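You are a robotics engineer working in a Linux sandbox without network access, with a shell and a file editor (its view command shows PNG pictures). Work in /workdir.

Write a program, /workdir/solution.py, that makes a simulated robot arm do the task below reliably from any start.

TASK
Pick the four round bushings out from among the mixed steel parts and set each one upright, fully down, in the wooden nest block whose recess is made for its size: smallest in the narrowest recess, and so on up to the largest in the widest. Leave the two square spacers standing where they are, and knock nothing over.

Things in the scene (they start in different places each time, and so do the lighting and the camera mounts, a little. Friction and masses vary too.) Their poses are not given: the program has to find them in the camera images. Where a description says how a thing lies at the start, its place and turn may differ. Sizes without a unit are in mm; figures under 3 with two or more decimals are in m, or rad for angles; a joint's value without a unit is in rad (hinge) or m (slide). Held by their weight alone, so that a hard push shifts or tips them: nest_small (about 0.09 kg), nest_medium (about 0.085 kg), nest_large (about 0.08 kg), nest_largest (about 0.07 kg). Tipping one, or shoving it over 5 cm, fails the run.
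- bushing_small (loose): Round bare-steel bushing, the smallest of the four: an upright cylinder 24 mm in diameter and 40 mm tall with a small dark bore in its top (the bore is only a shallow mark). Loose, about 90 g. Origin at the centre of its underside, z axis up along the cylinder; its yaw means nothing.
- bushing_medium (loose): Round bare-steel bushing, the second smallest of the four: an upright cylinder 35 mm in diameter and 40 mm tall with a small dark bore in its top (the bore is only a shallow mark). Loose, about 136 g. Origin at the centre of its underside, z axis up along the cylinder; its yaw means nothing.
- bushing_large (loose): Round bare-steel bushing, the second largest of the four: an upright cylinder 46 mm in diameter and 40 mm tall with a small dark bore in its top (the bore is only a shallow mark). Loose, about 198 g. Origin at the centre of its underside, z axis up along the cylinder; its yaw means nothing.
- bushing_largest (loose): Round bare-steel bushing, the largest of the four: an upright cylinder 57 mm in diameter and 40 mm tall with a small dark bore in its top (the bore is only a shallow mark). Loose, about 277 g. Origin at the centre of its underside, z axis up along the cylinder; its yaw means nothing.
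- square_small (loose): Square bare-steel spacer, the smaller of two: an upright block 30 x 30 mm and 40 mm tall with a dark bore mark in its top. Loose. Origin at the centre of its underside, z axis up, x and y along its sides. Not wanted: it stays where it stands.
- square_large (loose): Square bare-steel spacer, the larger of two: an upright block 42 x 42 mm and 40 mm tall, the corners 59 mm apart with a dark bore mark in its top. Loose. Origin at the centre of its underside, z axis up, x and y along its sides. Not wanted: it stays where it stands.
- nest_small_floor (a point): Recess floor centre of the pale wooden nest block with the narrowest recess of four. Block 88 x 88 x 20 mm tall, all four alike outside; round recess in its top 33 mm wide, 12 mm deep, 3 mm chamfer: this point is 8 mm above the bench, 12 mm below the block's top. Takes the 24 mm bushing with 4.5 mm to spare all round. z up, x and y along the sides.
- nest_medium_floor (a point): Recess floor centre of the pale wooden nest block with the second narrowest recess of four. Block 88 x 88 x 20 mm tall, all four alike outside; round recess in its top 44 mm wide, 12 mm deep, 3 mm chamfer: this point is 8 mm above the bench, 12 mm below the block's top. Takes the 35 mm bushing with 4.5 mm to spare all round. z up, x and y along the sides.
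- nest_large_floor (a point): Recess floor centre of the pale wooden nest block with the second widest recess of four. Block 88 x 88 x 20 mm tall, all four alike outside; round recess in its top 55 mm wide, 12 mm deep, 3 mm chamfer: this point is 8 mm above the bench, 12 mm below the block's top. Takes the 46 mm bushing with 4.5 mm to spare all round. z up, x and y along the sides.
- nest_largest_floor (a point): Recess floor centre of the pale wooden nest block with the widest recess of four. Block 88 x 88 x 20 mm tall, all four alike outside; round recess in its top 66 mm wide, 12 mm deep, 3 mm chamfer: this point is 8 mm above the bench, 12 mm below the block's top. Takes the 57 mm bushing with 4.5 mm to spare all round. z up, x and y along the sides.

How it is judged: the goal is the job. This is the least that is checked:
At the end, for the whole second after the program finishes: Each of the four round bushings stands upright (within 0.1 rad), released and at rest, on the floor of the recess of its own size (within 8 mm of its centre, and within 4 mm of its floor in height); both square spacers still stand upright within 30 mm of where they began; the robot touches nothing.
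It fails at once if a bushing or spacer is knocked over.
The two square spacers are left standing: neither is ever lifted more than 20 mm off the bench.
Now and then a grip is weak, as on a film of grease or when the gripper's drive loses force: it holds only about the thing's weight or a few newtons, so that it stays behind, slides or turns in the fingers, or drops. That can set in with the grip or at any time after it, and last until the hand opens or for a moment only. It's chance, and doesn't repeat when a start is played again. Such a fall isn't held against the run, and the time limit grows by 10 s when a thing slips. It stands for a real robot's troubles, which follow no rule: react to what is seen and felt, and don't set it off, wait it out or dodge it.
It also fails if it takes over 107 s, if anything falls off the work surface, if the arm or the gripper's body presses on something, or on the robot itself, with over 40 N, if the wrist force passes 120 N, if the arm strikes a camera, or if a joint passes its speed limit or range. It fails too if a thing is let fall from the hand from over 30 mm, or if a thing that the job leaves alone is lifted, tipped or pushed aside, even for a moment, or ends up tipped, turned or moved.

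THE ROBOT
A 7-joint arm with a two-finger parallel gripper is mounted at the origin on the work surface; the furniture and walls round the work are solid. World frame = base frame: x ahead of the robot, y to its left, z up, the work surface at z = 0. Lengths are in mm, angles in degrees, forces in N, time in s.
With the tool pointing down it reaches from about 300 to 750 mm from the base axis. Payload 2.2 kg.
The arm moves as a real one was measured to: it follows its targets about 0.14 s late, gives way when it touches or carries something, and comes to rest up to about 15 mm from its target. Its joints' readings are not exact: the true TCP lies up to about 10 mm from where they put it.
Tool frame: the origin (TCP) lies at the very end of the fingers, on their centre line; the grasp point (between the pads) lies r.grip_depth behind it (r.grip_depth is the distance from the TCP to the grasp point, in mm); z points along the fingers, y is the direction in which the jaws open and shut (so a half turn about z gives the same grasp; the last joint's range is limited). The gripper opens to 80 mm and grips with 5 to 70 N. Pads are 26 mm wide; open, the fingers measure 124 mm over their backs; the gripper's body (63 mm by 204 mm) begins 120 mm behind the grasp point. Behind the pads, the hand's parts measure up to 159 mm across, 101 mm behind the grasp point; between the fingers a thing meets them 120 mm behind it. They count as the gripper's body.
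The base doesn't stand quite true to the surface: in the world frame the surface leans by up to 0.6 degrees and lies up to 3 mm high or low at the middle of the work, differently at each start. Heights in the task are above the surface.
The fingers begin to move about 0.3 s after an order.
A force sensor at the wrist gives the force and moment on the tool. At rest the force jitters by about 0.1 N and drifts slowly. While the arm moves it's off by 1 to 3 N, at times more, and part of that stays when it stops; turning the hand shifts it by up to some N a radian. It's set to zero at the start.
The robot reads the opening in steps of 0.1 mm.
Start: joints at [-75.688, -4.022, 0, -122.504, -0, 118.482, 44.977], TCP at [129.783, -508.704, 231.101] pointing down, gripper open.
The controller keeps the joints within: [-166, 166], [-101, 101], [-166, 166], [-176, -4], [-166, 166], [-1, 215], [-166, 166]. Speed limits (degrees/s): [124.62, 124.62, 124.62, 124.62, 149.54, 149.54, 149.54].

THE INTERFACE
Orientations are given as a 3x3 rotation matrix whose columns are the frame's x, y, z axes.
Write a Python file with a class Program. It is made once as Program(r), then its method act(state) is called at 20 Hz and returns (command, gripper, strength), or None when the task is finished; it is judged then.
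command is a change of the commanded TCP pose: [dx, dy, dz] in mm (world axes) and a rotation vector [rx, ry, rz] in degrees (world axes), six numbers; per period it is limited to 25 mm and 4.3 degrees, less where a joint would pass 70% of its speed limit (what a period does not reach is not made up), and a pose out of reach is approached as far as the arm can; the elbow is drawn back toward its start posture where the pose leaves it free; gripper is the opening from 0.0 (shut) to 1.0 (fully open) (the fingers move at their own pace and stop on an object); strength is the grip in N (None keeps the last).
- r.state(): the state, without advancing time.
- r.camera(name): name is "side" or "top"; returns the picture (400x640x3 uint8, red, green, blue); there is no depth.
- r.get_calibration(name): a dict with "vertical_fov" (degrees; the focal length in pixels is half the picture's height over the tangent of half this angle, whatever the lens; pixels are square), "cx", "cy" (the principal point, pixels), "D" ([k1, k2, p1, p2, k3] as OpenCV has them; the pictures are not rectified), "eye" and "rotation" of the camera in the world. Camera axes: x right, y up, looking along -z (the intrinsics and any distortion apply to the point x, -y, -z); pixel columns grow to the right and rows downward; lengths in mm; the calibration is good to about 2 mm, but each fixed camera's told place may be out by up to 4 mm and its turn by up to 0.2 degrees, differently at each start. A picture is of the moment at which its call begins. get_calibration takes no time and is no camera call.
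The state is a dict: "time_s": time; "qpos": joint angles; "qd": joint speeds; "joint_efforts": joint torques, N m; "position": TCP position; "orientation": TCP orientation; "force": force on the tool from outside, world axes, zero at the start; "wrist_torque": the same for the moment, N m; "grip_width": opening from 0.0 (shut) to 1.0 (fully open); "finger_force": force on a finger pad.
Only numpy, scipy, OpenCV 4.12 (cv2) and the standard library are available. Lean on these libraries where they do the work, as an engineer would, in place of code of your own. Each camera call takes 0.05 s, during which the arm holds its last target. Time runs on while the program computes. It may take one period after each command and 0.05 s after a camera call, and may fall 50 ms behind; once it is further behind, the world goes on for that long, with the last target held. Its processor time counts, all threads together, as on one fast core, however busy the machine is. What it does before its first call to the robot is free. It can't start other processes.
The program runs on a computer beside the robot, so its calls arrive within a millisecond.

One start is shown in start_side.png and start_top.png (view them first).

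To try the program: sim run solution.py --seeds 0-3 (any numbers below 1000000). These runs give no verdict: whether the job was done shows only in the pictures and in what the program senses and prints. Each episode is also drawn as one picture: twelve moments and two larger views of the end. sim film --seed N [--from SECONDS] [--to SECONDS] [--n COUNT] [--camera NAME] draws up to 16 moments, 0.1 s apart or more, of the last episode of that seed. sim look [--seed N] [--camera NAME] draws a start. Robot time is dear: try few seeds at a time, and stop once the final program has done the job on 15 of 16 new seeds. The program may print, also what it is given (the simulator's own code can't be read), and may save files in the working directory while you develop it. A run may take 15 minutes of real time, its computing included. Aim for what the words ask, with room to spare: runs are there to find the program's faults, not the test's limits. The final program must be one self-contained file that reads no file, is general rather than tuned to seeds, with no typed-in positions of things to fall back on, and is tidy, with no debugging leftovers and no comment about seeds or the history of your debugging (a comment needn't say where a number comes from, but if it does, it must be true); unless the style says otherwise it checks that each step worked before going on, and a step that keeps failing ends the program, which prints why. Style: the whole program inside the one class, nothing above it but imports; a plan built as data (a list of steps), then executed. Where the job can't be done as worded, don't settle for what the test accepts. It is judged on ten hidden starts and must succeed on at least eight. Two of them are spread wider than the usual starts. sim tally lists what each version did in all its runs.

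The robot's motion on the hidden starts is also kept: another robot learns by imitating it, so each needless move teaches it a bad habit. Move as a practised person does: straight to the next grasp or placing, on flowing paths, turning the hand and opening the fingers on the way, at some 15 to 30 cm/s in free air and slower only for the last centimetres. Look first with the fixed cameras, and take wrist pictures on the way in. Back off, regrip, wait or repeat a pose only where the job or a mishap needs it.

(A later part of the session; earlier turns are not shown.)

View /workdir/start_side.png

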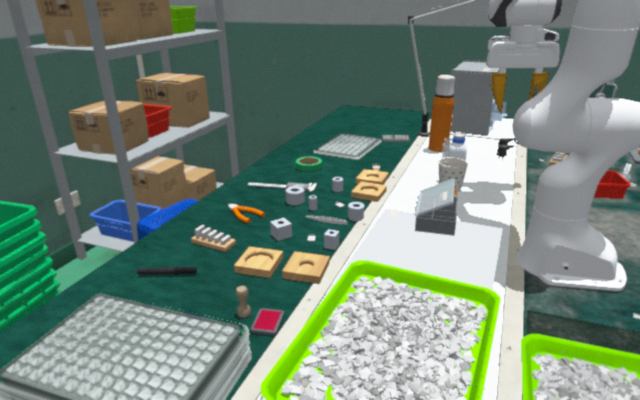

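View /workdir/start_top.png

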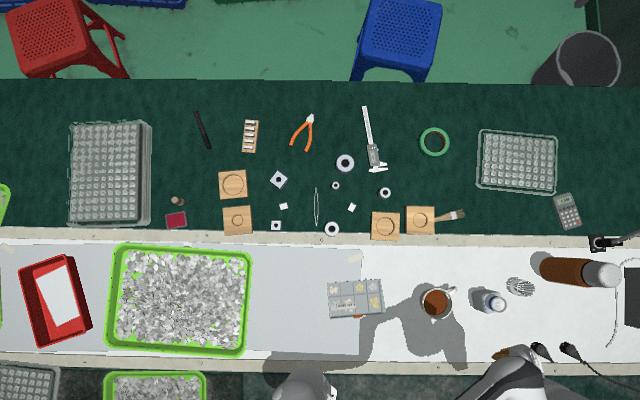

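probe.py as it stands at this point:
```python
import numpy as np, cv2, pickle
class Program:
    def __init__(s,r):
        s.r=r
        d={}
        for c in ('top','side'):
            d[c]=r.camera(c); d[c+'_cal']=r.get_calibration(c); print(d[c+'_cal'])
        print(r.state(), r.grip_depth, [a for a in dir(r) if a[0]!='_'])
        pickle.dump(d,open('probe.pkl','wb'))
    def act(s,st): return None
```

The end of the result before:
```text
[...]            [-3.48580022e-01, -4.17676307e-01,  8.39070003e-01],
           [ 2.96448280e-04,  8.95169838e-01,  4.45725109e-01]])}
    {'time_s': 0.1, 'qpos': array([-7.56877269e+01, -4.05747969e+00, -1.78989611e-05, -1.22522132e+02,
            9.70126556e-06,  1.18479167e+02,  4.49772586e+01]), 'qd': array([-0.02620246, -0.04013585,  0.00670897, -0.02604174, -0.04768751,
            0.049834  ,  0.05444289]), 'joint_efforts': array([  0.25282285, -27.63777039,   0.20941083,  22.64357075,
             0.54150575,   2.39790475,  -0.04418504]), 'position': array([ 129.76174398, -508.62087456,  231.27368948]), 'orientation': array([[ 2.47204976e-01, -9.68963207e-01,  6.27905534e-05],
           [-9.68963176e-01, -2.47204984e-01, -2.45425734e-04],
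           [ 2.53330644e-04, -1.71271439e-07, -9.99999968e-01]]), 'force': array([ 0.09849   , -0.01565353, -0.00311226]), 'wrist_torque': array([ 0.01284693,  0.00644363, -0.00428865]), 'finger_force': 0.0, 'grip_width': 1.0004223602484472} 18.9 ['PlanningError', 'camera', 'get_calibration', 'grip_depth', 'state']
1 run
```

```bash
cd /workdir; python3 -c "
import cv2,numpy as np
ims=[cv2.imread(f'pics/look_{i}.png') for i in range(1,9)]
print(ims[0].shape)
cv2.imwrite('z1.png',np.vstack([np.hstack([cv2.resize(a[80:280,150:490],None,fx=2.5,fy=2.5,interpolation=cv2.INTER_CUBIC) for a in ims[i:i+2]]) for i in (0,2,4,6)]))"; ls pics
```

View /workdir/z1.png

View /workdir/pics/look_9.png

```text
(400, 640, 3)
look_1.png
look_2.png
look_3.png
look_4.png
look_5.png
look_6.png
look_7.png
look_8.png
look_9.png
```

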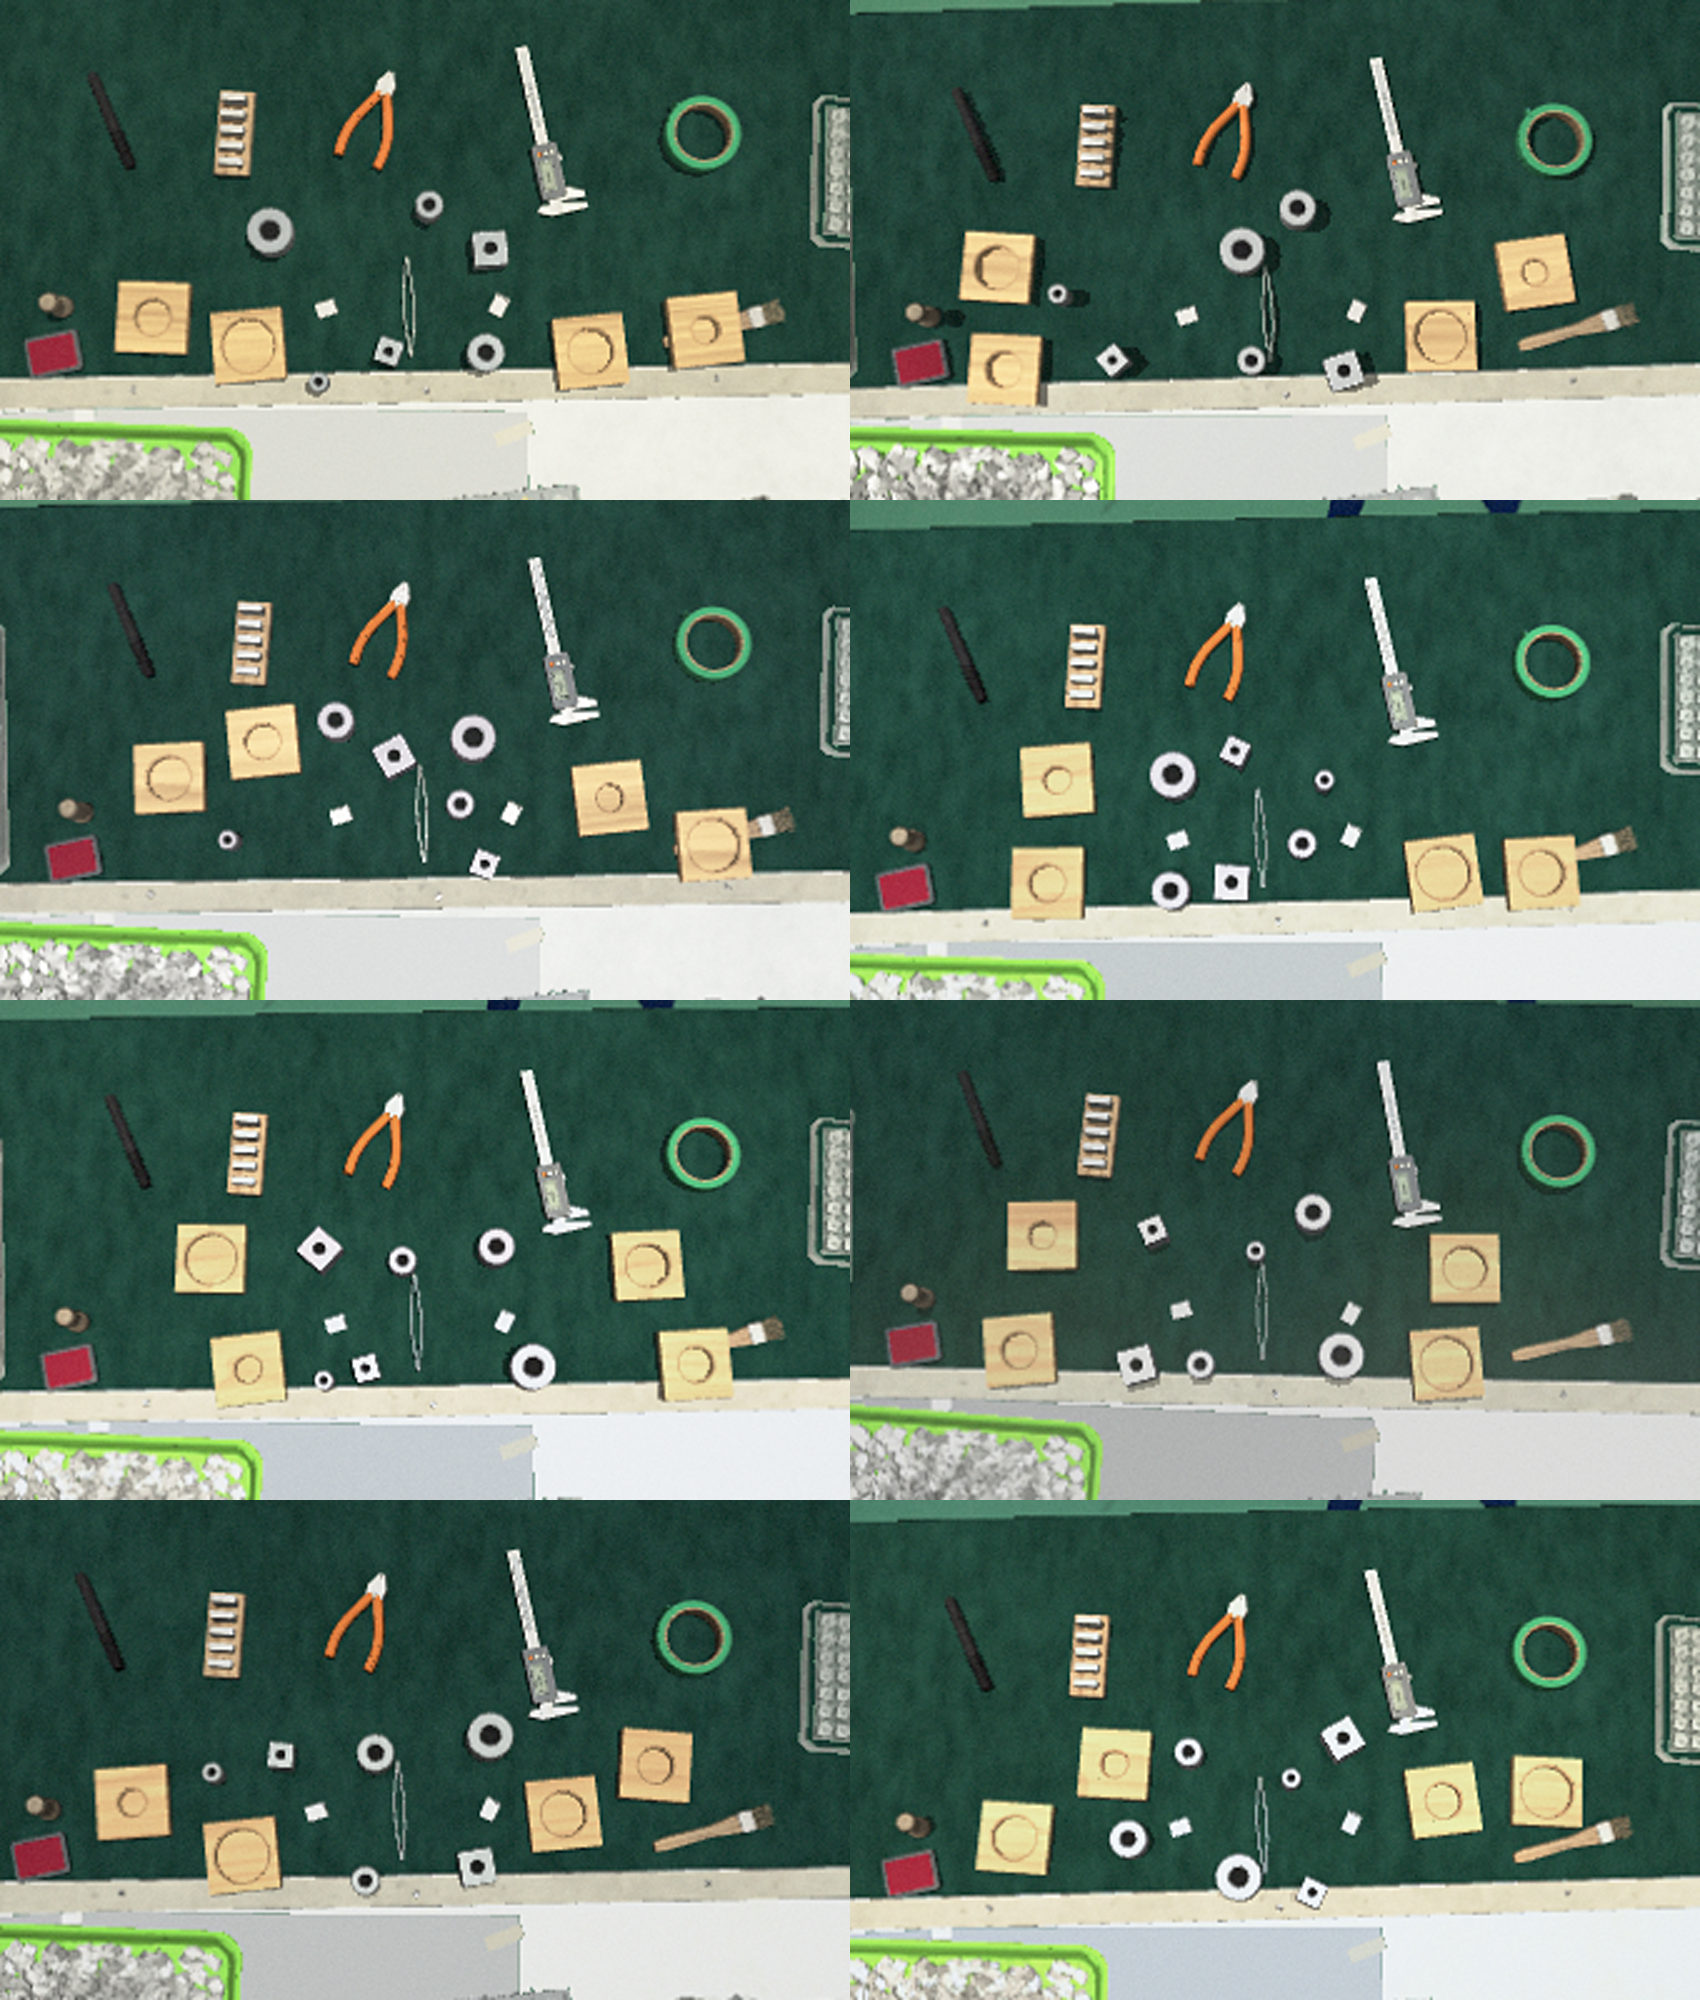

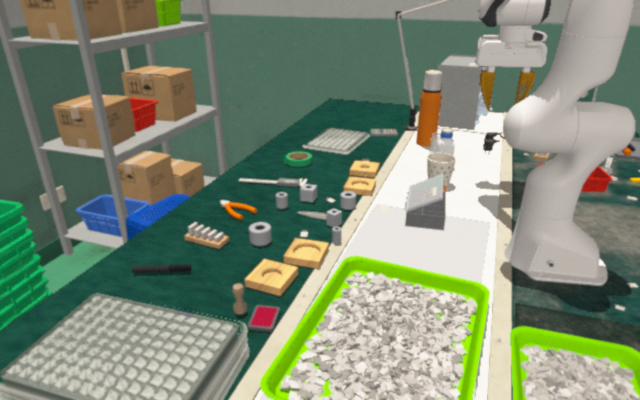

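```bash
cd /workdir; cat > probe.py <<'E'
import numpy as np, cv2, pickle
from scipy.spatial.transform import Rotation as Rot
class Program:
    def __init__(s,r):
        s.r=r; s.d={'log':[],'pics':[]}
        for c in ('top','side'): s.d[c+'_cal']=r.get_calibration(c)
        s.g=s.run()
    def snap(s):
        for c in ('top','side'):
            st=s.r.state(); s.d['pics'].append((c,st,s.r.camera(c)))
    def run(s):
        st=s.r.state(); p=st['position'].copy(); R=Rot.from_matrix(st['orientation'])
        s.snap()
        def ori(a):
            a=np.radians(a); return Rot.from_matrix([[np.cos(a),np.sin(a),0],[np.sin(a),-np.cos(a),0],[0,0,-1]])
        for tgt,yaw,g in [((400,-480,260),-75,1),((540,-300,120),-75,1),((540,-300,70),-45,.5),((540,-100,70),-90,1),((540,100,70),-90,1),((540,280,70),-90,.5),((540,280,70),0,1),((540,0,70),0,1),((540,-280,70),0,.3)]:
            tgt=np.array(tgt,float); rv=(ori(yaw)*R.inv()).as_rotvec(degrees=True); d=tgt-p
            n=int(max(np.linalg.norm(d)/8,np.linalg.norm(rv)/2.2,8)); u=np.linspace(0,1,n+1); u=u*u*(3-2*u)
            for k in np.diff(u):
                p=p+d*k; s.p=p
                yield np.r_[d*k,rv*k],g,20
            R=ori(yaw)
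            for k in range(16): yield np.zeros(6),g,20
            s.snap(); st=s.r.state()
            print(st['position']-p,(Rot.from_matrix(st['orientation'])*R.inv()).as_rotvec(degrees=True).round(2),st['qpos'].round(0),st['force'].round(1),st['wrist_torque'].round(2))
        pickle.dump(s.d,open('probe.pkl','wb'))
    def act(s,st):
        s.d['log'].append((st,getattr(s,'p',st['position'])))
        return next(s.g,None)
E
sim run probe.py --seeds 1
python3 -c "
import pickle,cv2,numpy as np
d=pickle.load(open('probe.pkl','rb'))
def proj(c,P):
    k=d[c+'_cal'];q=(P-k['eye'])@k['rotation'];f=200/np.tan(np.radians(k['vertical_fov']/2));return k['cx']+f*q[0]/-q[2],k['cy']+f*q[1]/q[2]
for cam in('top','side'):
  T=[]
  for c,st,im in d['pics']:
    if c!=cam: continue
    u,v=proj(c,st['position']); t=cv2.resize(cv2.getRectSubPix(im,(110,110),(u,v-20*(c=='side'))),None,fx=3.5,fy=3.5,interpolation=cv2.INTER_CUBIC)[...,::-1].copy()
    cv2.circle(t,(192,192+70*(c=='side')),3,(0,0,255),-1);T.append(t)
  cv2.imwrite(cam+'.png',np.vstack([np.hstack(T[:5]),np.hstack(T[5:])]))
"
```

View /workdir/top.png

View /workdir/side.png

```text
seed 1: ran (22.5 s)
  peaks (forces smoothed over 0.04 s; joint_speed as a share of its limit): {'wrist_N': 1.15, 'joint_speed': 0.5}
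  printed:
    [-0.61494472  4.46104752 -3.17933221] [ 0.13 -0.68  0.59] [-57.  11.   7. -99.  -1. 111.  70.] [0.  0.3 0. ] [ 0.01  0.02 -0.02]
    [-1.25219064  2.03690128 -1.81904281] [0.57 0.25 0.53] [ -36.   19.    7. -110.   -2.  128.   92.] [ 0.2  0.3 -0.1] [ 0. -0. -0.]
    [-0.09589968  2.09867362 -3.16773493] [ 0.52  0.32 -0.8 ] [ -36.   23.    7. -111.   -3.  134.   64.] [ 1.7  2.4 -0.3] [-0.    0.01  0.05]
    [ 4.75030195 -3.46980173 -6.83452065] [-0.22  0.76  1.02] [ -14.   15.    4. -125.   -2.  139.  125.] [-1.1 -0.4  0.1] [ 0.01 -0.05 -0.02]
    [-1.60687898 -0.78282866 -6.85983549] [0.22 0.65 0.5 ] [   4.   14.    7. -127.   -2.  140.  146.] [-0.9 -0.4  0. ] [ 0.   -0.04 -0.01]
    [-1.38991728 -3.25947379 -1.88858806] [ 0.22 -0.36  0.55] [  23.   21.    4. -115.   -2.  136.  163.] [-1.2 -0.4  0.3] [-0.    0.01 -0.01]
    [-1.99055209 -3.3858153  -1.70622747] [ 0.01 -0.36 -0.72] [  19.   21.    9. -115.   -5.  136.   76.] [ 1.6  6.4 -0.1] [0.01 0.09 0.12]
    [ 5.62989758 -1.73804142 -7.25903169] [-0.99  0.78 -0.31] [   3.   14.   -3. -127.   -0.  140.   46.] [1.7 6.7 0.1] [0.06 0.05 0.11]
    [-2.67766995  2.86535984 -1.58992763] [-0.66 -0.05 -0.28] [ -21.   21.   -6. -115.    2.  136.   17.] [ 1.8  6.4 -0.1] [0.02 0.09 0.12]
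seed 1 drawn, picture: /workdir/pics/film_2_1.png
1 run
```

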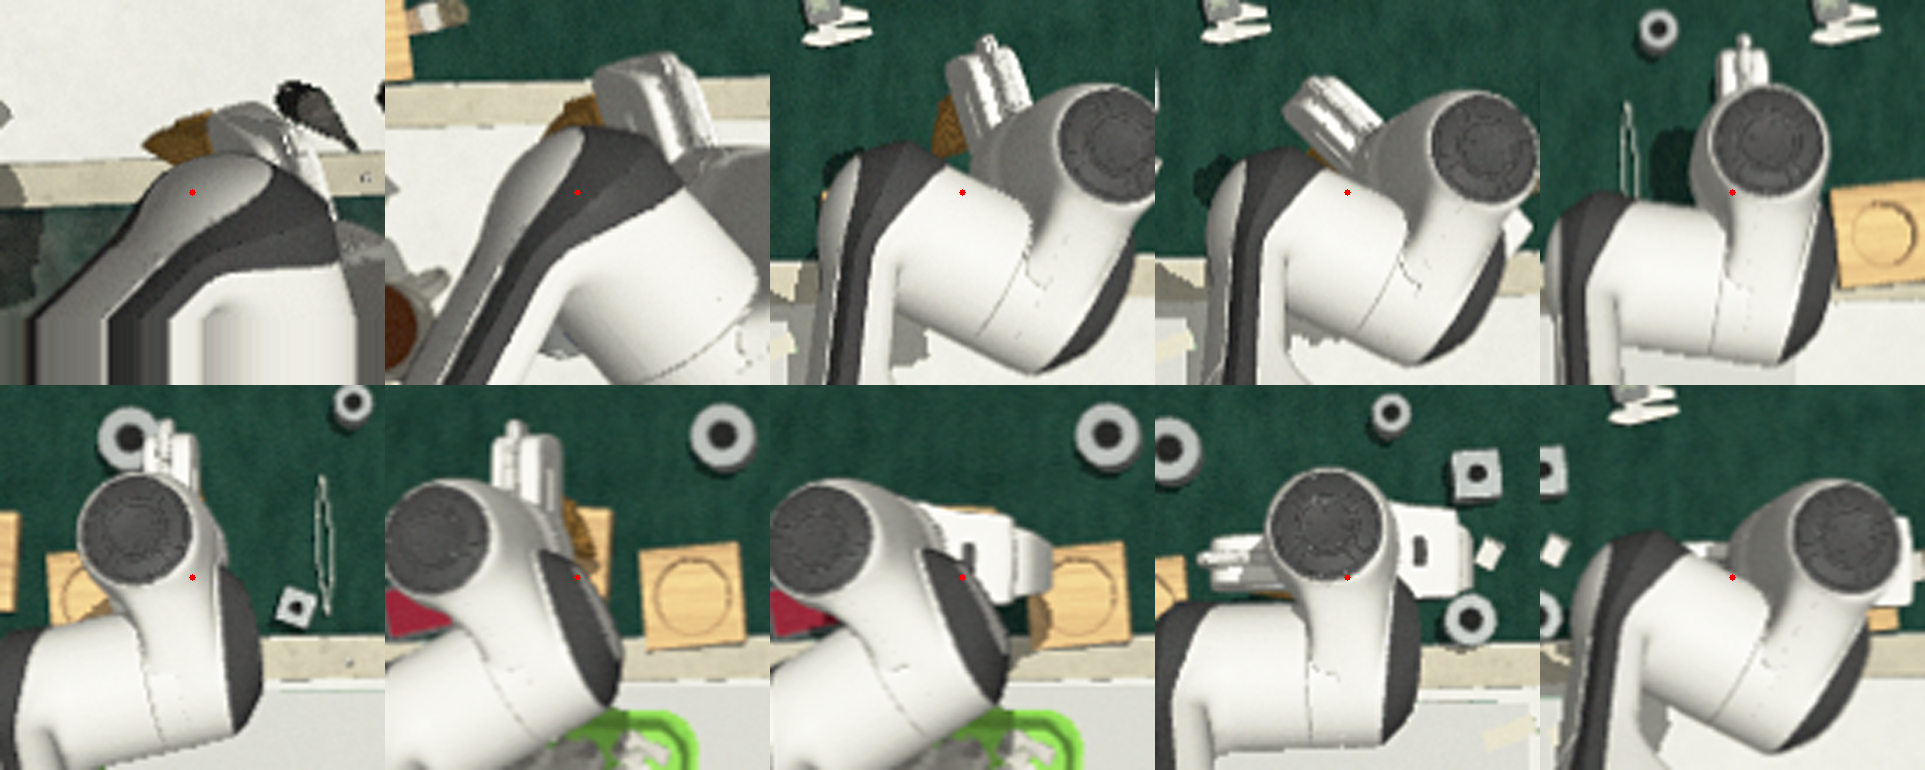

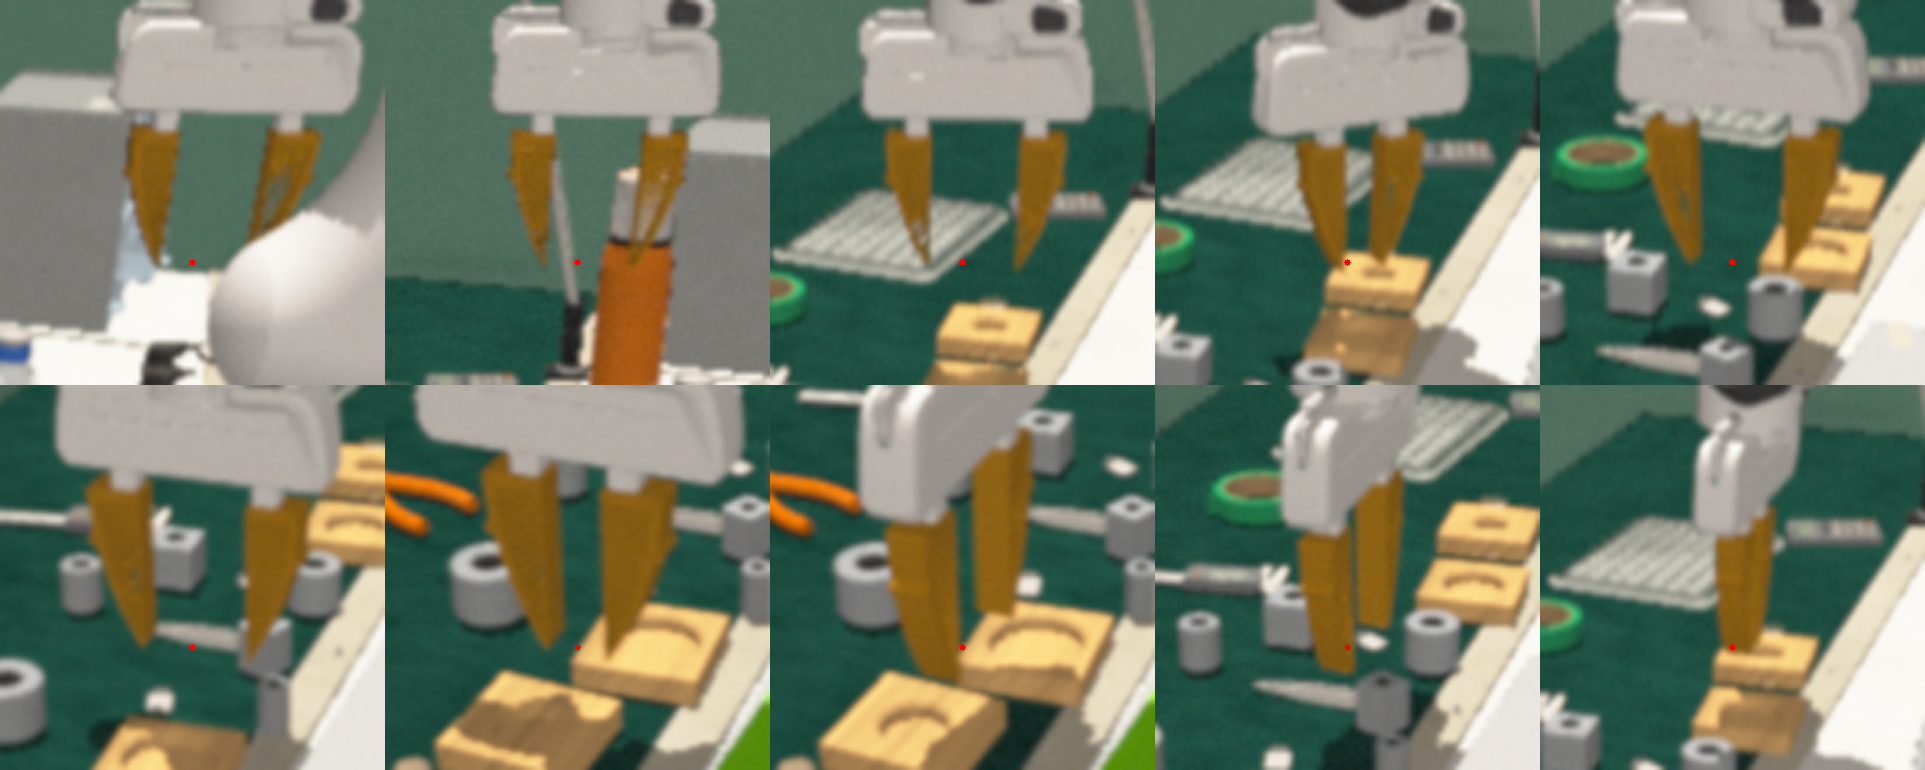

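```bash
cd /workdir; cp probe.pkl probe1.pkl; cat > fk.py <<'E'
import numpy as np
DH=[(0,333,0),(0,0,-90),(0,316,90),(82.5,0,90),(-82.5,384,-90),(0,0,90),(88,0,90)]
def frames(q):
    T=np.eye(4);o=[]
    for (a,d,al),t in zip(DH,np.radians(q)):
        al=np.radians(al);ca,sa,c,s=np.cos(al),np.sin(al),np.cos(t),np.sin(t)
        T=T@np.array([[c,-s,0,a],[s*ca,c*ca,-sa,-d*sa],[s*sa,c*sa,ca,d*ca],[0,0,0,1]]);o.append(T)
    return o
E
python3 -c "
import pickle,numpy as np
from fk import *
np.set_printoptions(precision=2,suppress=True,linewidth=200)
d=pickle.load(open('probe.pkl','rb'))
for c,st,im in d['pics'][::6]:
    T=frames(st['qpos'])[-1];print(T[:3,:3].T@(st['position']-T[:3,3]),(T[:3,:3].T@st['orientation']).ravel())
L=d['log']
for i,(st,p) in enumerate(L[:260]):
    if i%2==0 and i>3: print(round(st['time_s'],2),p,st['position']-p,st['position']-L[i-3][1],st['force'],round(st['grip_width']*80,1),st['qd'])
"
```

```text
[ -0.   -0.  312.3] [ 0.71  0.71 -0.   -0.71  0.71 -0.   -0.    0.    1.  ]
[ -0.   -0.  312.3] [ 0.71  0.71 -0.   -0.71  0.71 -0.    0.    0.    1.  ]
[ -0.    0.  312.3] [ 0.71  0.71 -0.   -0.71  0.71  0.    0.   -0.    1.  ]
[ -0.   -0.  312.3] [ 0.71  0.71 -0.   -0.71  0.71 -0.   -0.    0.    1.  ]
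0.3 [ 140.1  -507.53  232.37] [-9.55 -0.89 -1.1 ] [ 0.1   0.13 -0.07] [-0.57 -0.03  0.09] 80.0 [ 0.17  0.05  2.02  0.03  0.02 -0.04  0.01]
0.4 [ 152.04 -506.26  233.64] [-17.58  -1.14  -2.37] [-1.24  0.59 -0.63] [-0.7  -0.3   0.51] 80.0 [ 2.6   0.05  4.38  0.01  0.03 -0.02  3.89]
0.5 [ 167.61 -504.61  235.29] [-24.37  -0.4   -4.01] [-2.34  1.94 -1.67] [-0.94  0.67  0.37] 80.0 [ 6.11  0.06  6.84  0.13 -0.    0.03 11.49]
0.6 [ 186.14 -502.65  237.27] [-29.07   0.96  -5.18] [-2.33  3.79 -2.33] [-0.66  0.45 -0.3 ] 80.0 [ 9.14  0.28  8.87  2.35  0.02 -0.08 16.81]
0.7 [ 206.99 -500.44  239.48] [-31.87   1.73  -5.12] [-1.42  4.96 -1.88] [-0.09  0.05 -1.16] 80.0 [11.2   2.58 10.06  6.51 -0.04 -1.04 20.2 ]
0.8 [ 229.49 -498.06  241.87] [-33.68   2.44  -4.62] [-0.51  5.96 -1.09] [-0.51 -0.36  0.19] 80.0 [12.44  5.89 10.43 11.05  0.   -3.77 22.03]
0.9 [ 252.97 -495.57  244.37] [-34.85   3.12  -4.19] [ 0.05  6.81 -0.48] [-0.23  0.57  0.09] 80.0 [13.23  9.14 10.36 14.81  0.   -5.05 22.92]
1.0 [ 276.79 -493.05  246.9 ] [-35.28   3.69  -4.  ] [ 0.36  7.46 -0.21] [-0.05 -0.2   1.02] 80.0 [13.83 11.91  9.72 18.03  0.04 -5.93 23.09]
1.1 [ 300.28 -490.56  249.4 ] [-34.78   4.3   -4.  ] [ 0.62  8.04 -0.24] [-1.17  0.3  -0.05] 80.0 [14.23 14.21  8.91 20.7   0.02 -6.64 22.72]
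1.2 [ 322.77 -488.18  251.79] [-33.23   5.06  -4.05] [ 0.93  8.67 -0.42] [ 0.13  0.19 -0.48] 80.0 [14.48 15.81  7.68 22.73  0.03 -7.27 21.82]
1.3 [ 343.62 -485.97  254.01] [-30.62   5.99  -4.03] [ 1.31  9.37 -0.64] [-0.24  0.19  1.36] 80.0 [14.39 16.84  6.24 24.1   0.03 -7.84 20.2 ]
1.4 [ 362.16 -484.01  255.98] [-27.15   6.95  -3.93] [ 1.56  9.99 -0.88] [ 1.01  0.64 -0.34] 80.0 [13.95 16.96  4.62 24.41 -1.33 -8.07 18.39]
1.5 [ 377.72 -482.36  257.63] [-23.28   7.48  -3.77] [ 1.23 10.08 -1.17] [ 0.31  0.15 -0.17] 80.0 [13.12 16.48  2.97 23.61 -2.53 -7.85 16.17]
1.6 [ 389.66 -481.1   258.9 ] [-18.6    7.75  -3.61] [ 0.71  9.79 -1.56] [-0.1   1.49 -0.83] 80.0 [11.8  15.05  1.31 21.54 -2.45 -7.2  13.14]
1.7 [ 397.3  -480.29  259.71] [-12.9    7.83  -3.46] [ 0.22  9.22 -2.07] [-0.05 -0.14 -0.18] 80.0 [ 9.6  12.68  0.03 17.95 -1.82 -6.01  9.48]
1.8 [ 400. -480.  260.] [-5.93  7.89 -3.28] [ 0.01  8.52 -2.65] [0.15 0.76 0.73] 80.0 [ 6.08  9.29  0.01 12.84 -1.05 -4.23  5.63]
1.9 [ 400. -480.  260.] [-0.38  7.71 -3.27] [ 0.31  7.79 -3.19] [0.83 0.35 0.48] 80.0 [ 2.3   5.19  0.01  6.86 -0.2  -2.25  1.93]
2.0 [ 400. -480.  260.] [ 1.33  7.   -3.43] [ 1.33  7.   -3.43] [ 0.42  0.28 -0.  ] 80.0 [ 1.23  1.99 -1.67  2.7  -0.01 -1.07 -0.03]
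2.1 [ 400. -480.  260.] [ 0.8   5.94 -3.38] [ 0.8   5.94 -3.38] [ 0.14  0.19 -0.03] 80.0 [ 1.6   0.26 -2.84  0.71  0.04 -0.53 -0.02]
2.2 [ 400. -480.  260.] [-0.07  5.13 -3.17] [-0.07  5.13 -3.17] [ 0.14  0.25 -0.4 ] 80.0 [ 2.23  0.04 -3.03  0.45  0.   -0.32 -0.02]
2.3 [ 400. -480.  260.] [-0.46  4.71 -3.05] [-0.46  4.71 -3.05] [ 0.29  0.29 -0.07] 80.0 [ 2.71  0.05 -2.95  0.22 -0.06 -0.07  0.05]
2.4 [ 400. -480.  260.] [-0.52  4.6  -3.05] [-0.52  4.6  -3.05] [0.05 0.2  0.05] 80.0 [ 2.86 -0.02 -2.85  0.06 -0.02  0.01 -0.02]
2.5 [ 400. -480.  260.] [-0.5  4.6 -3.1] [-0.5  4.6 -3.1] [ 0.13  0.35 -0.08] 80.0 [ 2.77 -0.02 -2.75 -0.03  0.05 -0.02  0.01]
2.6 [ 400. -480.  260.] [-0.53  4.55 -3.14] [-0.53  4.55 -3.14] [ 0.02  0.37 -0.15] 80.0 [ 2.58 -0.02 -2.7   0.03  0.01 -0.01 -0.02]
2.8 [ 401.48 -478.1   258.52] [-2.08  2.57 -1.73] [-0.6   4.47 -3.21] [-0.12  0.25 -0.  ] 80.0 [ 1.44  0.02 -1.32  0.03 -0.03  0.02 -0.03]
2.9 [ 405.67 -472.71  254.33] [-5.46 -2.11  2.27] [-0.17  4.7  -3.02] [-0.59  0.05  0.14] 80.0 [ 3.02  0.49 -0.93 -0.01 -0.01 -0.07  1.07]
3.0 [ 412.2  -464.31  247.8 ] [-8.83 -7.6   7.54] [ 0.11  3.89 -1.4 ] [-1.   -0.57  0.34] 80.0 [ 5.87  1.89  0.01 -0.18 -0.01  0.04  5.71]
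3.1 [ 420.69 -453.39  239.31] [-11.45 -12.21  12.39] [0.57 3.25 0.36] [-0.45 -0.61  0.33] 80.0 [ 9.72  1.9   0.03 -4.82 -0.04  4.45  9.96]
3.2 [ 430.78 -440.43  229.22] [-12.8  -16.08  15.48] [1.75 2.63 0.93] [ 0.75 -0.4  -0.54] 80.0 [ 12.99   1.36   0.03 -10.83   0.01  11.56  13.38]
3.3 [ 442.07 -425.91  217.93] [-13.49 -18.72  16.89] [3.02 2.51 0.38] [-0.15  0.16 -0.22] 80.0 [ 14.41   1.43   1.39 -14.32   0.03  15.23  16.11]
3.4 [ 454.21 -410.3   205.79] [-13.71 -19.86  17.43] [ 4.2   3.18 -0.49] [ 0.34 -0.85  0.17] 80.0 [ 14.69   1.91   3.26 -15.59  -0.05  17.01  18.27]
3.5 [ 466.82 -394.09  193.18] [-13.66 -19.83  17.64] [ 5.1   4.29 -1.11] [-0.66 -0.02 -0.3 ] 80.0 [ 15.16   2.87   4.08 -15.13   0.03  17.7   19.55]
3.6 [ 479.52 -377.76  180.48] [-13.48 -19.02  17.69] [ 5.56  5.46 -1.35] [ 0.01 -0.21 -1.41] 80.0 [ 15.63   4.18   4.07 -13.66  -0.8   17.63  20.37]
3.7 [ 491.94 -361.79  168.06] [-13.4  -17.91  17.45] [ 5.36  6.21 -1.31] [-0.1  -0.4  -1.04] 80.0 [ 15.9    5.8    3.83 -11.5   -2.17  16.99  20.91]
3.8 [ 503.7  -346.67  156.3 ] [-13.13 -16.4   16.74] [ 4.79  6.64 -1.17] [ 1.06 -0.08  0.01] 80.0 [16.    7.29  3.08 -9.01 -2.68 15.99 20.54]
3.9 [ 514.44 -332.86  145.56] [-12.44 -14.37  15.48] [ 4.07  6.86 -1.03] [-0.72  0.38 -0.78] 80.0 [15.7   8.51  2.24 -6.31 -2.81 14.39 19.45]
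4.0 [ 523.77 -320.86  136.23] [-11.24 -11.82  13.63] [ 3.31  6.89 -0.92] [-0.1   0.58 -0.93] 80.0 [14.93  9.19  1.23 -3.69 -2.7  12.48 17.46]
4.1 [ 531.33 -311.14  128.67] [-9.45 -8.76 11.2 ] [ 2.58  6.7  -0.82] [-0.08  0.54 -0.36] 80.0 [13.59  9.01  0.03 -1.68 -2.23 10.23 14.8 ]
4.2 [ 536.74 -304.19  123.26] [-6.96 -5.07  8.22] [ 1.98  6.42 -0.72] [ 0.22  0.05 -0.29] 80.0 [11.05  8.11 -0.02 -0.04 -1.56  7.54 11.64]
4.3 [ 539.62 -300.49  120.38] [-3.78 -0.5   4.6 ] [ 1.51  6.31 -0.7 ] [ 1.09  0.62 -0.52] 80.0 [ 7.79  5.96 -0.03  0.02 -0.76  5.48  7.81]
4.4 [ 540. -300.  120.] [-0.46  4.5   0.73] [ 1.02  6.4  -0.75] [0.38 0.8  0.18] 80.0 [ 4.18  3.15 -0.17  0.01 -0.06  2.66  3.51]
4.5 [ 540. -300.  120.] [ 0.72  6.36 -0.94] [ 0.72  6.36 -0.94] [ 0.49  0.47 -0.13] 80.0 [ 2.37  0.48 -2.16  0.01 -0.03  0.49  0.1 ]
4.6 [ 540. -300.  120.] [ 0.36  5.43 -1.08] [ 0.36  5.43 -1.08] [0.49 0.02 0.1 ] 80.0 [ 1.61 -0.1  -3.06  0.05  0.01  0.17 -0.  ]
4.7 [ 540. -300.  120.] [-0.38  3.9  -1.21] [-0.38  3.9  -1.21] [ 0.26 -0.27 -0.2 ] 80.0 [ 1.89 -0.02 -3.1  -0.02  0.04  0.26  0.01]
4.8 [ 540. -300.  120.] [-0.9   2.88 -1.34] [-0.9   2.88 -1.34] [0.22 0.21 0.12] 80.0 [ 2.48  0.02 -3.01 -0.01  0.02  0.14 -0.03]
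4.9 [ 540. -300.  120.] [-1.09  2.47 -1.46] [-1.09  2.47 -1.46] [0.17 0.14 0.25] 80.0 [ 2.88 -0.02 -2.88 -0.02 -0.02  0.16  0.  ]
5.0 [ 540. -300.  120.] [-1.12  2.38 -1.57] [-1.12  2.38 -1.57] [ 0.1  -0.01  0.19] 80.0 [ 2.93 -0.   -2.83  0.02 -0.    0.14  0.  ]
5.1 [ 540. -300.  120.] [-1.14  2.29 -1.68] [-1.14  2.29 -1.68] [ 0.24  0.35 -0.06] 80.0 [ 2.72  0.01 -2.72  0.02  0.03  0.04 -0.01]
5.3 [ 540.   -300.    119.16] [-1.27  2.   -1.  ] [-1.27  2.   -1.85] [0.25 0.19 0.13] 80.0 [ 1.21  0.02 -1.21  0.   -0.01  0.07 -0.01]
5.4 [ 540.   -300.    113.24] [-1.03  2.11  4.88] [-1.03  2.11 -1.88] [-0.07 -0.06  0.1 ] 80.0 [ 0.65  0.3  -0.04  0.03 -0.03  0.93 -8.65]
5.5 [ 540.  -300.   103.5] [-0.14  2.37 13.14] [-0.14  2.37 -0.17] [ 0.3  -0.06  0.8 ] 80.0 [  0.23   2.65  -0.01  -1.75  -0.04   5.93 -35.4 ]
5.6 [ 540.   -300.     92.12] [ 0.47  2.54 18.7 ] [0.47 2.54 2.11] [0.78 1.41 0.3 ] 77.9 [  0.     6.56   0.01  -4.     0.01  11.24 -53.92]
5.7 [ 540.   -300.     81.29] [ 0.57  2.85 19.27] [0.57 2.85 2.68] [ 0.46  0.66 -0.35] 69.2 [ -0.04  10.05  -0.    -4.3   -2.71  13.86 -60.1 ]
5.8 [ 540.   -300.     73.19] [ 0.3   2.97 14.98] [0.3  2.97 1.66] [ 1.58  1.54 -0.39] 59.4 [ -0.03  11.37   0.19  -2.95  -3.53  13.1  -54.53]
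5.9 [ 540. -300.   70.] [0.25 3.41 6.81] [0.25 3.41 0.05] [ 0.95  2.37 -0.89] 49.5 [  0.04   9.82   0.45  -0.9   -2.2    9.14 -37.56]
6.0 [ 540. -300.   70.] [ 0.41  3.84 -0.58] [ 0.41  3.84 -1.42] [ 1.12  1.41 -0.43] 41.5 [ -0.     5.11  -0.02  -0.06  -0.25   4.1  -16.84]
6.1 [ 540. -300.   70.] [ 0.41  4.03 -3.12] [ 0.41  4.03 -3.12] [ 1.69  2.32 -0.37] 40.2 [ 0.    0.47 -0.04 -0.01  0.04  0.41 -6.76]
6.2 [ 540. -300.   70.] [ 0.61  3.93 -3.09] [ 0.61  3.93 -3.09] [1.52 2.46 0.07] 40.1 [ 0.01 -0.18  0.04  0.02 -0.02  0.2  -2.75]
6.3 [ 540. -300.   70.] [ 0.74  3.87 -3.05] [ 0.74  3.87 -3.05] [ 1.71  2.3  -0.06] 40.0 [-0.04  0.04 -0.03 -0.01 -0.02  0.26 -1.36]
6.4 [ 540. -300.   70.] [ 0.78  3.85 -3.04] [ 0.78  3.85 -3.04] [1.55 2.35 0.08] 40.0 [-0.03 -0.01 -0.02  0.02  0.06  0.02 -0.78]
6.5 [ 540. -300.   70.] [ 0.75  3.75 -3.04] [ 0.75  3.75 -3.04] [ 1.7   2.27 -0.1 ] 40.0 [-0.   -0.   -0.21 -0.02 -0.    0.04 -0.67]
6.6 [ 540. -300.   70.] [ 0.54  3.33 -3.05] [ 0.54  3.33 -3.05] [ 1.81  2.46 -0.18] 40.0 [ 0.06 -0.   -0.67  0.02  0.02 -0.02 -0.78]
6.7 [ 540. -300.   70.] [ 0.19  2.64 -3.1 ] [ 0.19  2.64 -3.1 ] [1.45 1.93 0.13] 40.0 [ 1.06  0.   -1.61  0.02 -0.04 -0.01 -0.73]
6.9 [ 540.   -296.36   70.  ] [-0.12 -1.58 -3.22] [-0.12  2.06 -3.22] [ 1.74  2.24 -0.07] 40.0 [ 1.68  0.02 -1.35  0.05  0.01  0.04 -0.02]
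7.0 [ 540.   -286.28   70.  ] [  0.37 -10.74  -3.32] [ 0.37  2.05 -3.32] [1.57 1.71 0.09] 40.0 [ 4.64 -0.1  -2.4  -0.24  0.03  0.41  6.73]
7.1 [ 540.   -270.97   70.  ] [  2.22 -21.62  -4.26] [ 2.22 -0.54 -4.26] [1.17 1.44 0.51] 40.0 [ 9.51 -0.29 -2.43 -3.51  0.03  3.34 28.28]
7.2 [ 540.   -251.67   70.  ] [  4.88 -30.05  -6.61] [ 4.88 -2.52 -6.61] [ 0.79  1.3  -0.67] 46.2 [15.42 -3.53 -2.32 -9.86  0.07  5.9  46.36]
7.3 [ 540.  -229.6   70. ] [  7.48 -34.46  -8.87] [ 7.48 -2.32 -8.87] [ 1.43 -0.71 -1.01] 55.7 [ 20.48  -7.78  -2.34 -15.25   1.38   6.87  59.5 ]
7.4 [ 540. -206.   70.] [  9.57 -35.47  -9.95] [ 9.57 -0.56 -9.95] [ 1.01 -0.26 -0.08] 65.5 [ 23.64 -11.19  -2.22 -18.21   1.78   6.81  68.64]
7.5 [ 540.   -182.09   70.  ] [ 10.81 -34.32  -9.84] [10.81  1.51 -9.84] [ 1.2  -0.18  1.09] 75.4 [ 24.9  -12.95  -1.85 -19.25   1.65   6.27  73.6 ]
7.6 [ 540.  -159.1   70. ] [ 11.1  -31.77  -9.09] [11.1   3.14 -9.09] [ 0.52  0.56 -0.47] 79.5 [ 24.58 -12.91  -1.35 -18.52   1.29   5.64  74.58]
7.7 [ 540.   -138.26   70.  ] [ 10.63 -28.1   -8.25] [10.63  4.04 -8.25] [-0.09 -0.39  0.49] 79.9 [ 23.04 -11.54  -0.91 -16.42   0.96   4.97  71.5 ]
7.8 [ 540.  -120.8   70. ] [  9.7  -23.27  -7.62] [ 9.7   4.26 -7.62] [-1.03 -0.06  1.66] 80.0 [ 20.59  -9.44  -0.63 -13.5    0.72   4.23  64.36]
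7.9 [ 540.   -107.95   70.  ] [  8.6  -17.16  -7.24] [ 8.6   3.92 -7.24] [-0.78  0.4   0.44] 80.0 [ 17.11  -7.14  -0.61 -10.32   0.53   3.21  53.17]
8.0 [ 540.   -100.93   70.  ] [ 7.53 -9.69 -7.02] [ 7.53  3.09 -7.02] [-1.26  0.9   0.59] 80.0 [12.72 -4.88 -1.   -7.15  0.59  2.27 37.63]
8.1 [ 540. -100.   70.] [ 6.58 -1.79 -6.87] [ 6.58  1.85 -6.87] [-1.33  0.68  0.33] 80.0 [ 7.25 -2.89 -1.62 -4.04  0.77  1.25 18.55]
8.2 [ 540. -100.   70.] [ 5.81  0.93 -6.75] [ 5.81  0.93 -6.75] [-0.74  0.56 -0.23] 80.0 [ 2.14 -1.14 -2.25 -1.63  0.99  0.59  4.98]
8.3 [ 540. -100.   70.] [ 5.24 -0.44 -6.73] [ 5.24 -0.44 -6.73] [-1.3  -0.05  0.48] 80.0 [-0.02 -0.1  -2.47 -0.1   0.89  0.23  0.03]
8.4 [ 540. -100.   70.] [ 4.86 -2.71 -6.76] [ 4.86 -2.71 -6.76] [-0.71 -0.62  0.21] 80.0 [-0.04  0.01 -1.91 -0.02  0.4   0.1  -0.  ]
8.5 [ 540. -100.   70.] [ 4.65 -3.99 -6.77] [ 4.65 -3.99 -6.77] [-0.86 -0.53  0.05] 80.0 [ 0.23  0.01 -1.   -0.04  0.35 -0.    0.01]
8.6 [ 540. -100.   70.] [ 4.62 -4.24 -6.78] [ 4.62 -4.24 -6.78] [-1.08 -0.32 -0.01] 80.0 [ 1.02  0.02 -0.9   0.03  0.47 -0.06  0.04]
8.7 [ 540. -100.   70.] [ 4.66 -3.97 -6.8 ] [ 4.66 -3.97 -6.8 ] [-1.04 -0.43 -0.02] 80.0 [ 1.37 -0.01 -1.03 -0.02  0.42 -0.02 -0.02]
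8.8 [ 540. -100.   70.] [ 4.72 -3.65 -6.82] [ 4.72 -3.65 -6.82] [-1.04 -0.39 -0.03] 80.0 [ 1.29 -0.05 -1.09 -0.09  0.38  0.05  0.03]
9.0 [540.   -98.99  70.  ] [ 4.75 -4.47 -6.84] [ 4.75 -3.46 -6.84] [-1.02 -0.52  0.12] 80.0 [ 0.57 -0.02 -0.49  0.04  0.11  0.   -0.01]
9.1 [540.   -91.41  70.  ] [  4.85 -11.34  -6.89] [ 4.85 -2.74 -6.89] [-1.05 -1.16  0.04] 80.0 [ 1.81 -0.01 -0.03 -0.31  0.3   0.33  1.2 ]
9.2 [540.   -77.58  70.  ] [  5.14 -21.24  -7.16] [ 5.14 -2.75 -7.16] [-0.61 -1.32  0.56] 80.0 [ 6.7  -0.68 -0.02 -1.66  0.    0.93  7.48]
9.3 [540.   -58.88  70.  ] [  5.62 -30.13  -7.57] [ 5.62 -3.83 -7.57] [-0.51 -1.27  0.13] 80.0 [12.45 -1.65  1.16 -3.16 -0.02  1.39 14.49]
9.4 [540.   -36.72  70.  ] [  6.33 -35.27  -7.87] [ 6.33 -3.24 -7.87] [-1.41 -1.19 -0.78] 80.0 [15.9  -2.38  4.93 -4.06 -0.03  1.46 21.07]
9.5 [540.   -12.47  70.  ] [  6.97 -36.49  -7.89] [ 6.97 -0.81 -7.89] [-1.26 -1.16 -0.77] 80.0 [18.46 -2.43  7.13 -3.65 -0.    1.11 25.52]
9.6 [540.    12.47  70.  ] [  7.19 -35.09  -7.65] [ 7.19  2.15 -7.65] [-1.49  0.06  0.59] 80.0 [19.93 -1.93  7.78 -2.5   0.    0.54 27.68]
9.7 [540.    36.72  70.  ] [  6.88 -32.12  -7.27] [ 6.88  4.6  -7.27] [-0.32 -0.9   0.68] 80.0 [20.17 -0.79  7.49 -0.76 -0.02 -0.   27.69]
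9.8 [540.    58.88  70.  ] [  6.14 -28.01  -6.95] [ 6.14  6.11 -6.95] [-0.52 -1.08  1.9 ] 80.0 [19.41  0.02  6.52  0.   -0.    0.03 26.14]
9.9 [540.    77.58  70.  ] [  4.36 -22.81  -6.78] [ 4.36  6.61 -6.78] [-1.02 -0.52 -0.18] 80.0 [17.83  0.01  5.15 -0.05  0.03  0.08 23.18]
10.0 [540.    91.41  70.  ] [  2.06 -16.4   -6.63] [ 2.06  6.26 -6.63] [-0.28  0.56 -0.1 ] 80.0 [15.43 -0.01  3.35 -0.06 -0.    0.12 18.88]
10.1 [540.    98.99  70.  ] [-0.16 -8.6  -6.53] [-0.16  5.2  -6.53] [-0.01  0.29 -0.01] 80.0 [12.04  0.03  1.13  0.    0.02  0.14 13.15]
10.2 [540. 100.  70.] [-1.74 -0.26 -6.51] [-1.74  3.68 -6.51] [-0.96  0.54  0.72] 80.0 [6.63 0.02 0.02 0.05 0.   0.   6.33]
10.3 [540. 100.  70.] [-2.39  3.19 -6.51] [-2.39  3.19 -6.51] [-0.68 -0.27 -0.  ] 80.0 [ 1.02 -0.01  0.05  0.05  0.01  0.01  0.9 ]
10.4 [540. 100.  70.] [-2.3   2.75 -6.52] [-2.3   2.75 -6.52] [-0.83 -0.43 -0.08] 80.0 [-0.01 -0.02 -1.43 -0.08 -0.07  0.02  0.01]
10.5 [540. 100.  70.] [-1.99  1.11 -6.57] [-1.99  1.11 -6.57] [-0.67 -0.56 -0.05] 80.0 [ 0.12 -0.02 -1.7   0.05  0.02  0.05 -0.01]
10.6 [540. 100.  70.] [-1.73 -0.21 -6.61] [-1.73 -0.21 -6.61] [-0.6  -0.61 -0.13] 80.0 [ 1.24 -0.01 -2.12  0.   -0.02  0.05 -0.01]
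10.7 [540. 100.  70.] [-1.62 -0.77 -6.67] [-1.62 -0.77 -6.67] [-0.99 -0.62  0.1 ] 80.0 [ 2.24  0.   -2.24  0.01  0.02  0.03  0.06]
10.8 [540. 100.  70.] [-1.61 -0.81 -6.73] [-1.61 -0.81 -6.73] [-1.06 -0.44 -0.06] 80.0 [ 2.59 -0.01 -2.34 -0.    0.02  0.1  -0.02]
10.9 [540. 100.  70.] [-1.62 -0.73 -6.79] [-1.62 -0.73 -6.79] [-0.83 -0.43  0.16] 80.0 [ 2.49  0.05 -2.25 -0.07 -0.    0.08 -0.01]
11.1 [540.   101.08  70.  ] [-1.61 -1.87 -6.88] [-1.61 -0.79 -6.88] [-0.89 -0.51  0.12] 80.0 [ 1.2   0.   -1.13 -0.02 -0.02  0.06 -0.02]
11.2 [540.   109.13  70.  ] [-1.67 -9.28 -6.86] [-1.67 -0.15 -6.86] [-0.96 -0.99  0.19] 80.0 [ 2.51  0.03 -0.58  0.18  0.   -0.01  0.35]
11.3 [540.   123.67  70.  ] [ -1.85 -19.61  -6.44] [-1.85 -0.14 -6.44] [-1.27 -1.09 -0.03] 80.0 [ 7.3  -0.01 -0.02  1.19 -0.03 -0.01  7.33]
11.4 [540.   143.07  70.  ] [ -2.01 -28.67  -5.1 ] [-2.01 -1.28 -5.1 ] [-0.43 -1.91 -1.22] 77.9 [14.06  0.01 -0.01  2.75 -0.02  0.03 14.69]
11.5 [540.   165.73  70.  ] [ -2.37 -34.27  -2.7 ] [-2.37 -1.4  -2.7 ] [-1.31 -1.86 -0.47] 69.2 [18.5   0.69  1.97  4.77  0.01 -0.01 20.68]
11.6 [540. 190.  70.] [ -3.22 -35.76  -0.16] [-3.22  0.14 -0.16] [-2.37 -1.   -0.05] 59.4 [20.47  4.05  4.03  9.09 -0.03 -2.61 24.31]
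11.7 [540.   214.27  70.  ] [ -4.83 -34.38   1.5 ] [-4.83  2.14  1.5 ] [-1.8  -0.74 -1.11] 49.5 [21.2   8.06  4.2  13.72 -0.2  -4.92 25.08]
11.8 [540.   236.93  70.  ] [ -6.22 -31.39   2.22] [-6.22  3.3   2.22] [-0.71  0.37  0.3 ] 41.5 [21.07 11.15  2.66 17.02 -1.8  -5.93 24.31]
11.9 [540.   256.33  70.  ] [ -6.99 -27.05   2.15] [-6.99  3.37  2.15] [-1.45  0.19  1.65] 40.2 [20.79 12.61  0.07 18.55 -0.67 -6.14 20.54]
12.0 [540.   270.87  70.  ] [ -7.52 -20.21   1.62] [-7.52  3.52  1.62] [-0.05 -0.91 -0.49] 40.1 [19.08 12.46 -1.6  18.   -0.   -5.9  16.  ]
12.1 [540.   278.92  70.  ] [ -7.38 -11.65   0.8 ] [-7.38  2.96  0.8 ] [ 0.01  1.04 -1.22] 40.0 [19.18 10.49 -7.24 15.09 -0.01 -4.65 10.55]
12.2 [540. 280.  70.] [-6.44 -2.58 -0.23] [-6.44  1.62 -0.23] [-1.17  0.81  0.56] 40.0 [13.62  7.07 -7.7   9.66  0.   -2.74  4.92]
12.3 [540. 280.  70.] [-5.16  1.22 -1.24] [-5.16  1.22 -1.24] [-0.9   0.15  0.32] 40.0 [ 5.61  3.46 -4.94  4.24  0.01 -0.98  0.51]
12.4 [540. 280.  70.] [-3.71  0.58 -1.82] [-3.71  0.58 -1.82] [-0.94 -0.64  0.35] 40.0 [ 1.07  0.94 -2.99  1.2  -0.04 -0.47 -0.02]
12.5 [540. 280.  70.] [-2.46 -1.46 -1.87] [-2.46 -1.46 -1.87] [-1.34 -0.48  0.6 ] 40.0 [ 0.04  0.04 -1.96  0.25  0.02 -0.16 -0.01]
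12.6 [540. 280.  70.] [-1.63 -2.91 -1.81] [-1.63 -2.91 -1.81] [-1.09 -0.39  0.33] 40.0 [ 0.69 -0.02 -1.57  0.15  0.04 -0.1  -0.08]
12.7 [540. 280.  70.] [-1.32 -3.41 -1.8 ] [-1.32 -3.41 -1.8 ] [-1.19 -0.4   0.46] 40.0 [ 1.39  0.01 -1.48  0.08 -0.01  0.04 -0.02]
12.8 [540. 280.  70.] [-1.34 -3.37 -1.82] [-1.34 -3.37 -1.82] [-1.18 -0.37  0.28] 40.0 [ 1.84  0.02 -1.42  0.01  0.01 -0.06 -0.04]
12.9 [540. 280.  70.] [-1.41 -3.23 -1.85] [-1.41 -3.23 -1.85] [-0.93 -0.22  0.17] 40.0 [ 1.73  0.04 -1.51  0.04  0.02  0.    0.  ]
13.1 [540. 280.  70.] [-1.37 -3.28 -1.89] [-1.37 -3.28 -1.89] [-1.14 -0.39  0.21] 40.0 [ 0.69  0.01 -0.63  0.02  0.04  0.03  0.  ]
13.2 [540. 280.  70.] [-1.37 -3.26 -1.89] [-1.37 -3.26 -1.89] [-1.17 -0.56  0.29] 40.0 [ 0.43  0.05 -0.21 -0.   -0.04  0.05 -0.02]
13.3 [540. 280.  70.] [-1.57 -2.88 -1.89] [-1.57 -2.88 -1.89] [-0.86 -0.02  0.3 ] 40.0 [  0.42   0.04  -0.02  -0.02  -0.     0.02 -10.25]
13.4 [540. 280.  70.] [-1.69 -2.64 -1.89] [-1.69 -2.64 -1.89] [-0.99 -0.53 -0.  ] 42.2 [ -0.03  -0.01  -0.02  -0.    -0.01  -0.   -23.33]
13.5 [540. 280.  70.] [-1.7  -2.64 -1.9 ] [-1.7  -2.64 -1.9 ] [-1.04 -0.23  0.1 ] 50.7 [ -0.05  -0.01  -0.04  -0.05  -0.02  -0.07 -33.81]
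13.6 [540. 280.  70.] [-1.75 -2.59 -1.9 ] [-1.75 -2.59 -1.9 ] [-0.47 -0.78 -0.13] 60.6 [ -0.03  -0.     0.14   0.03  -0.01  -0.05 -42.45]
```

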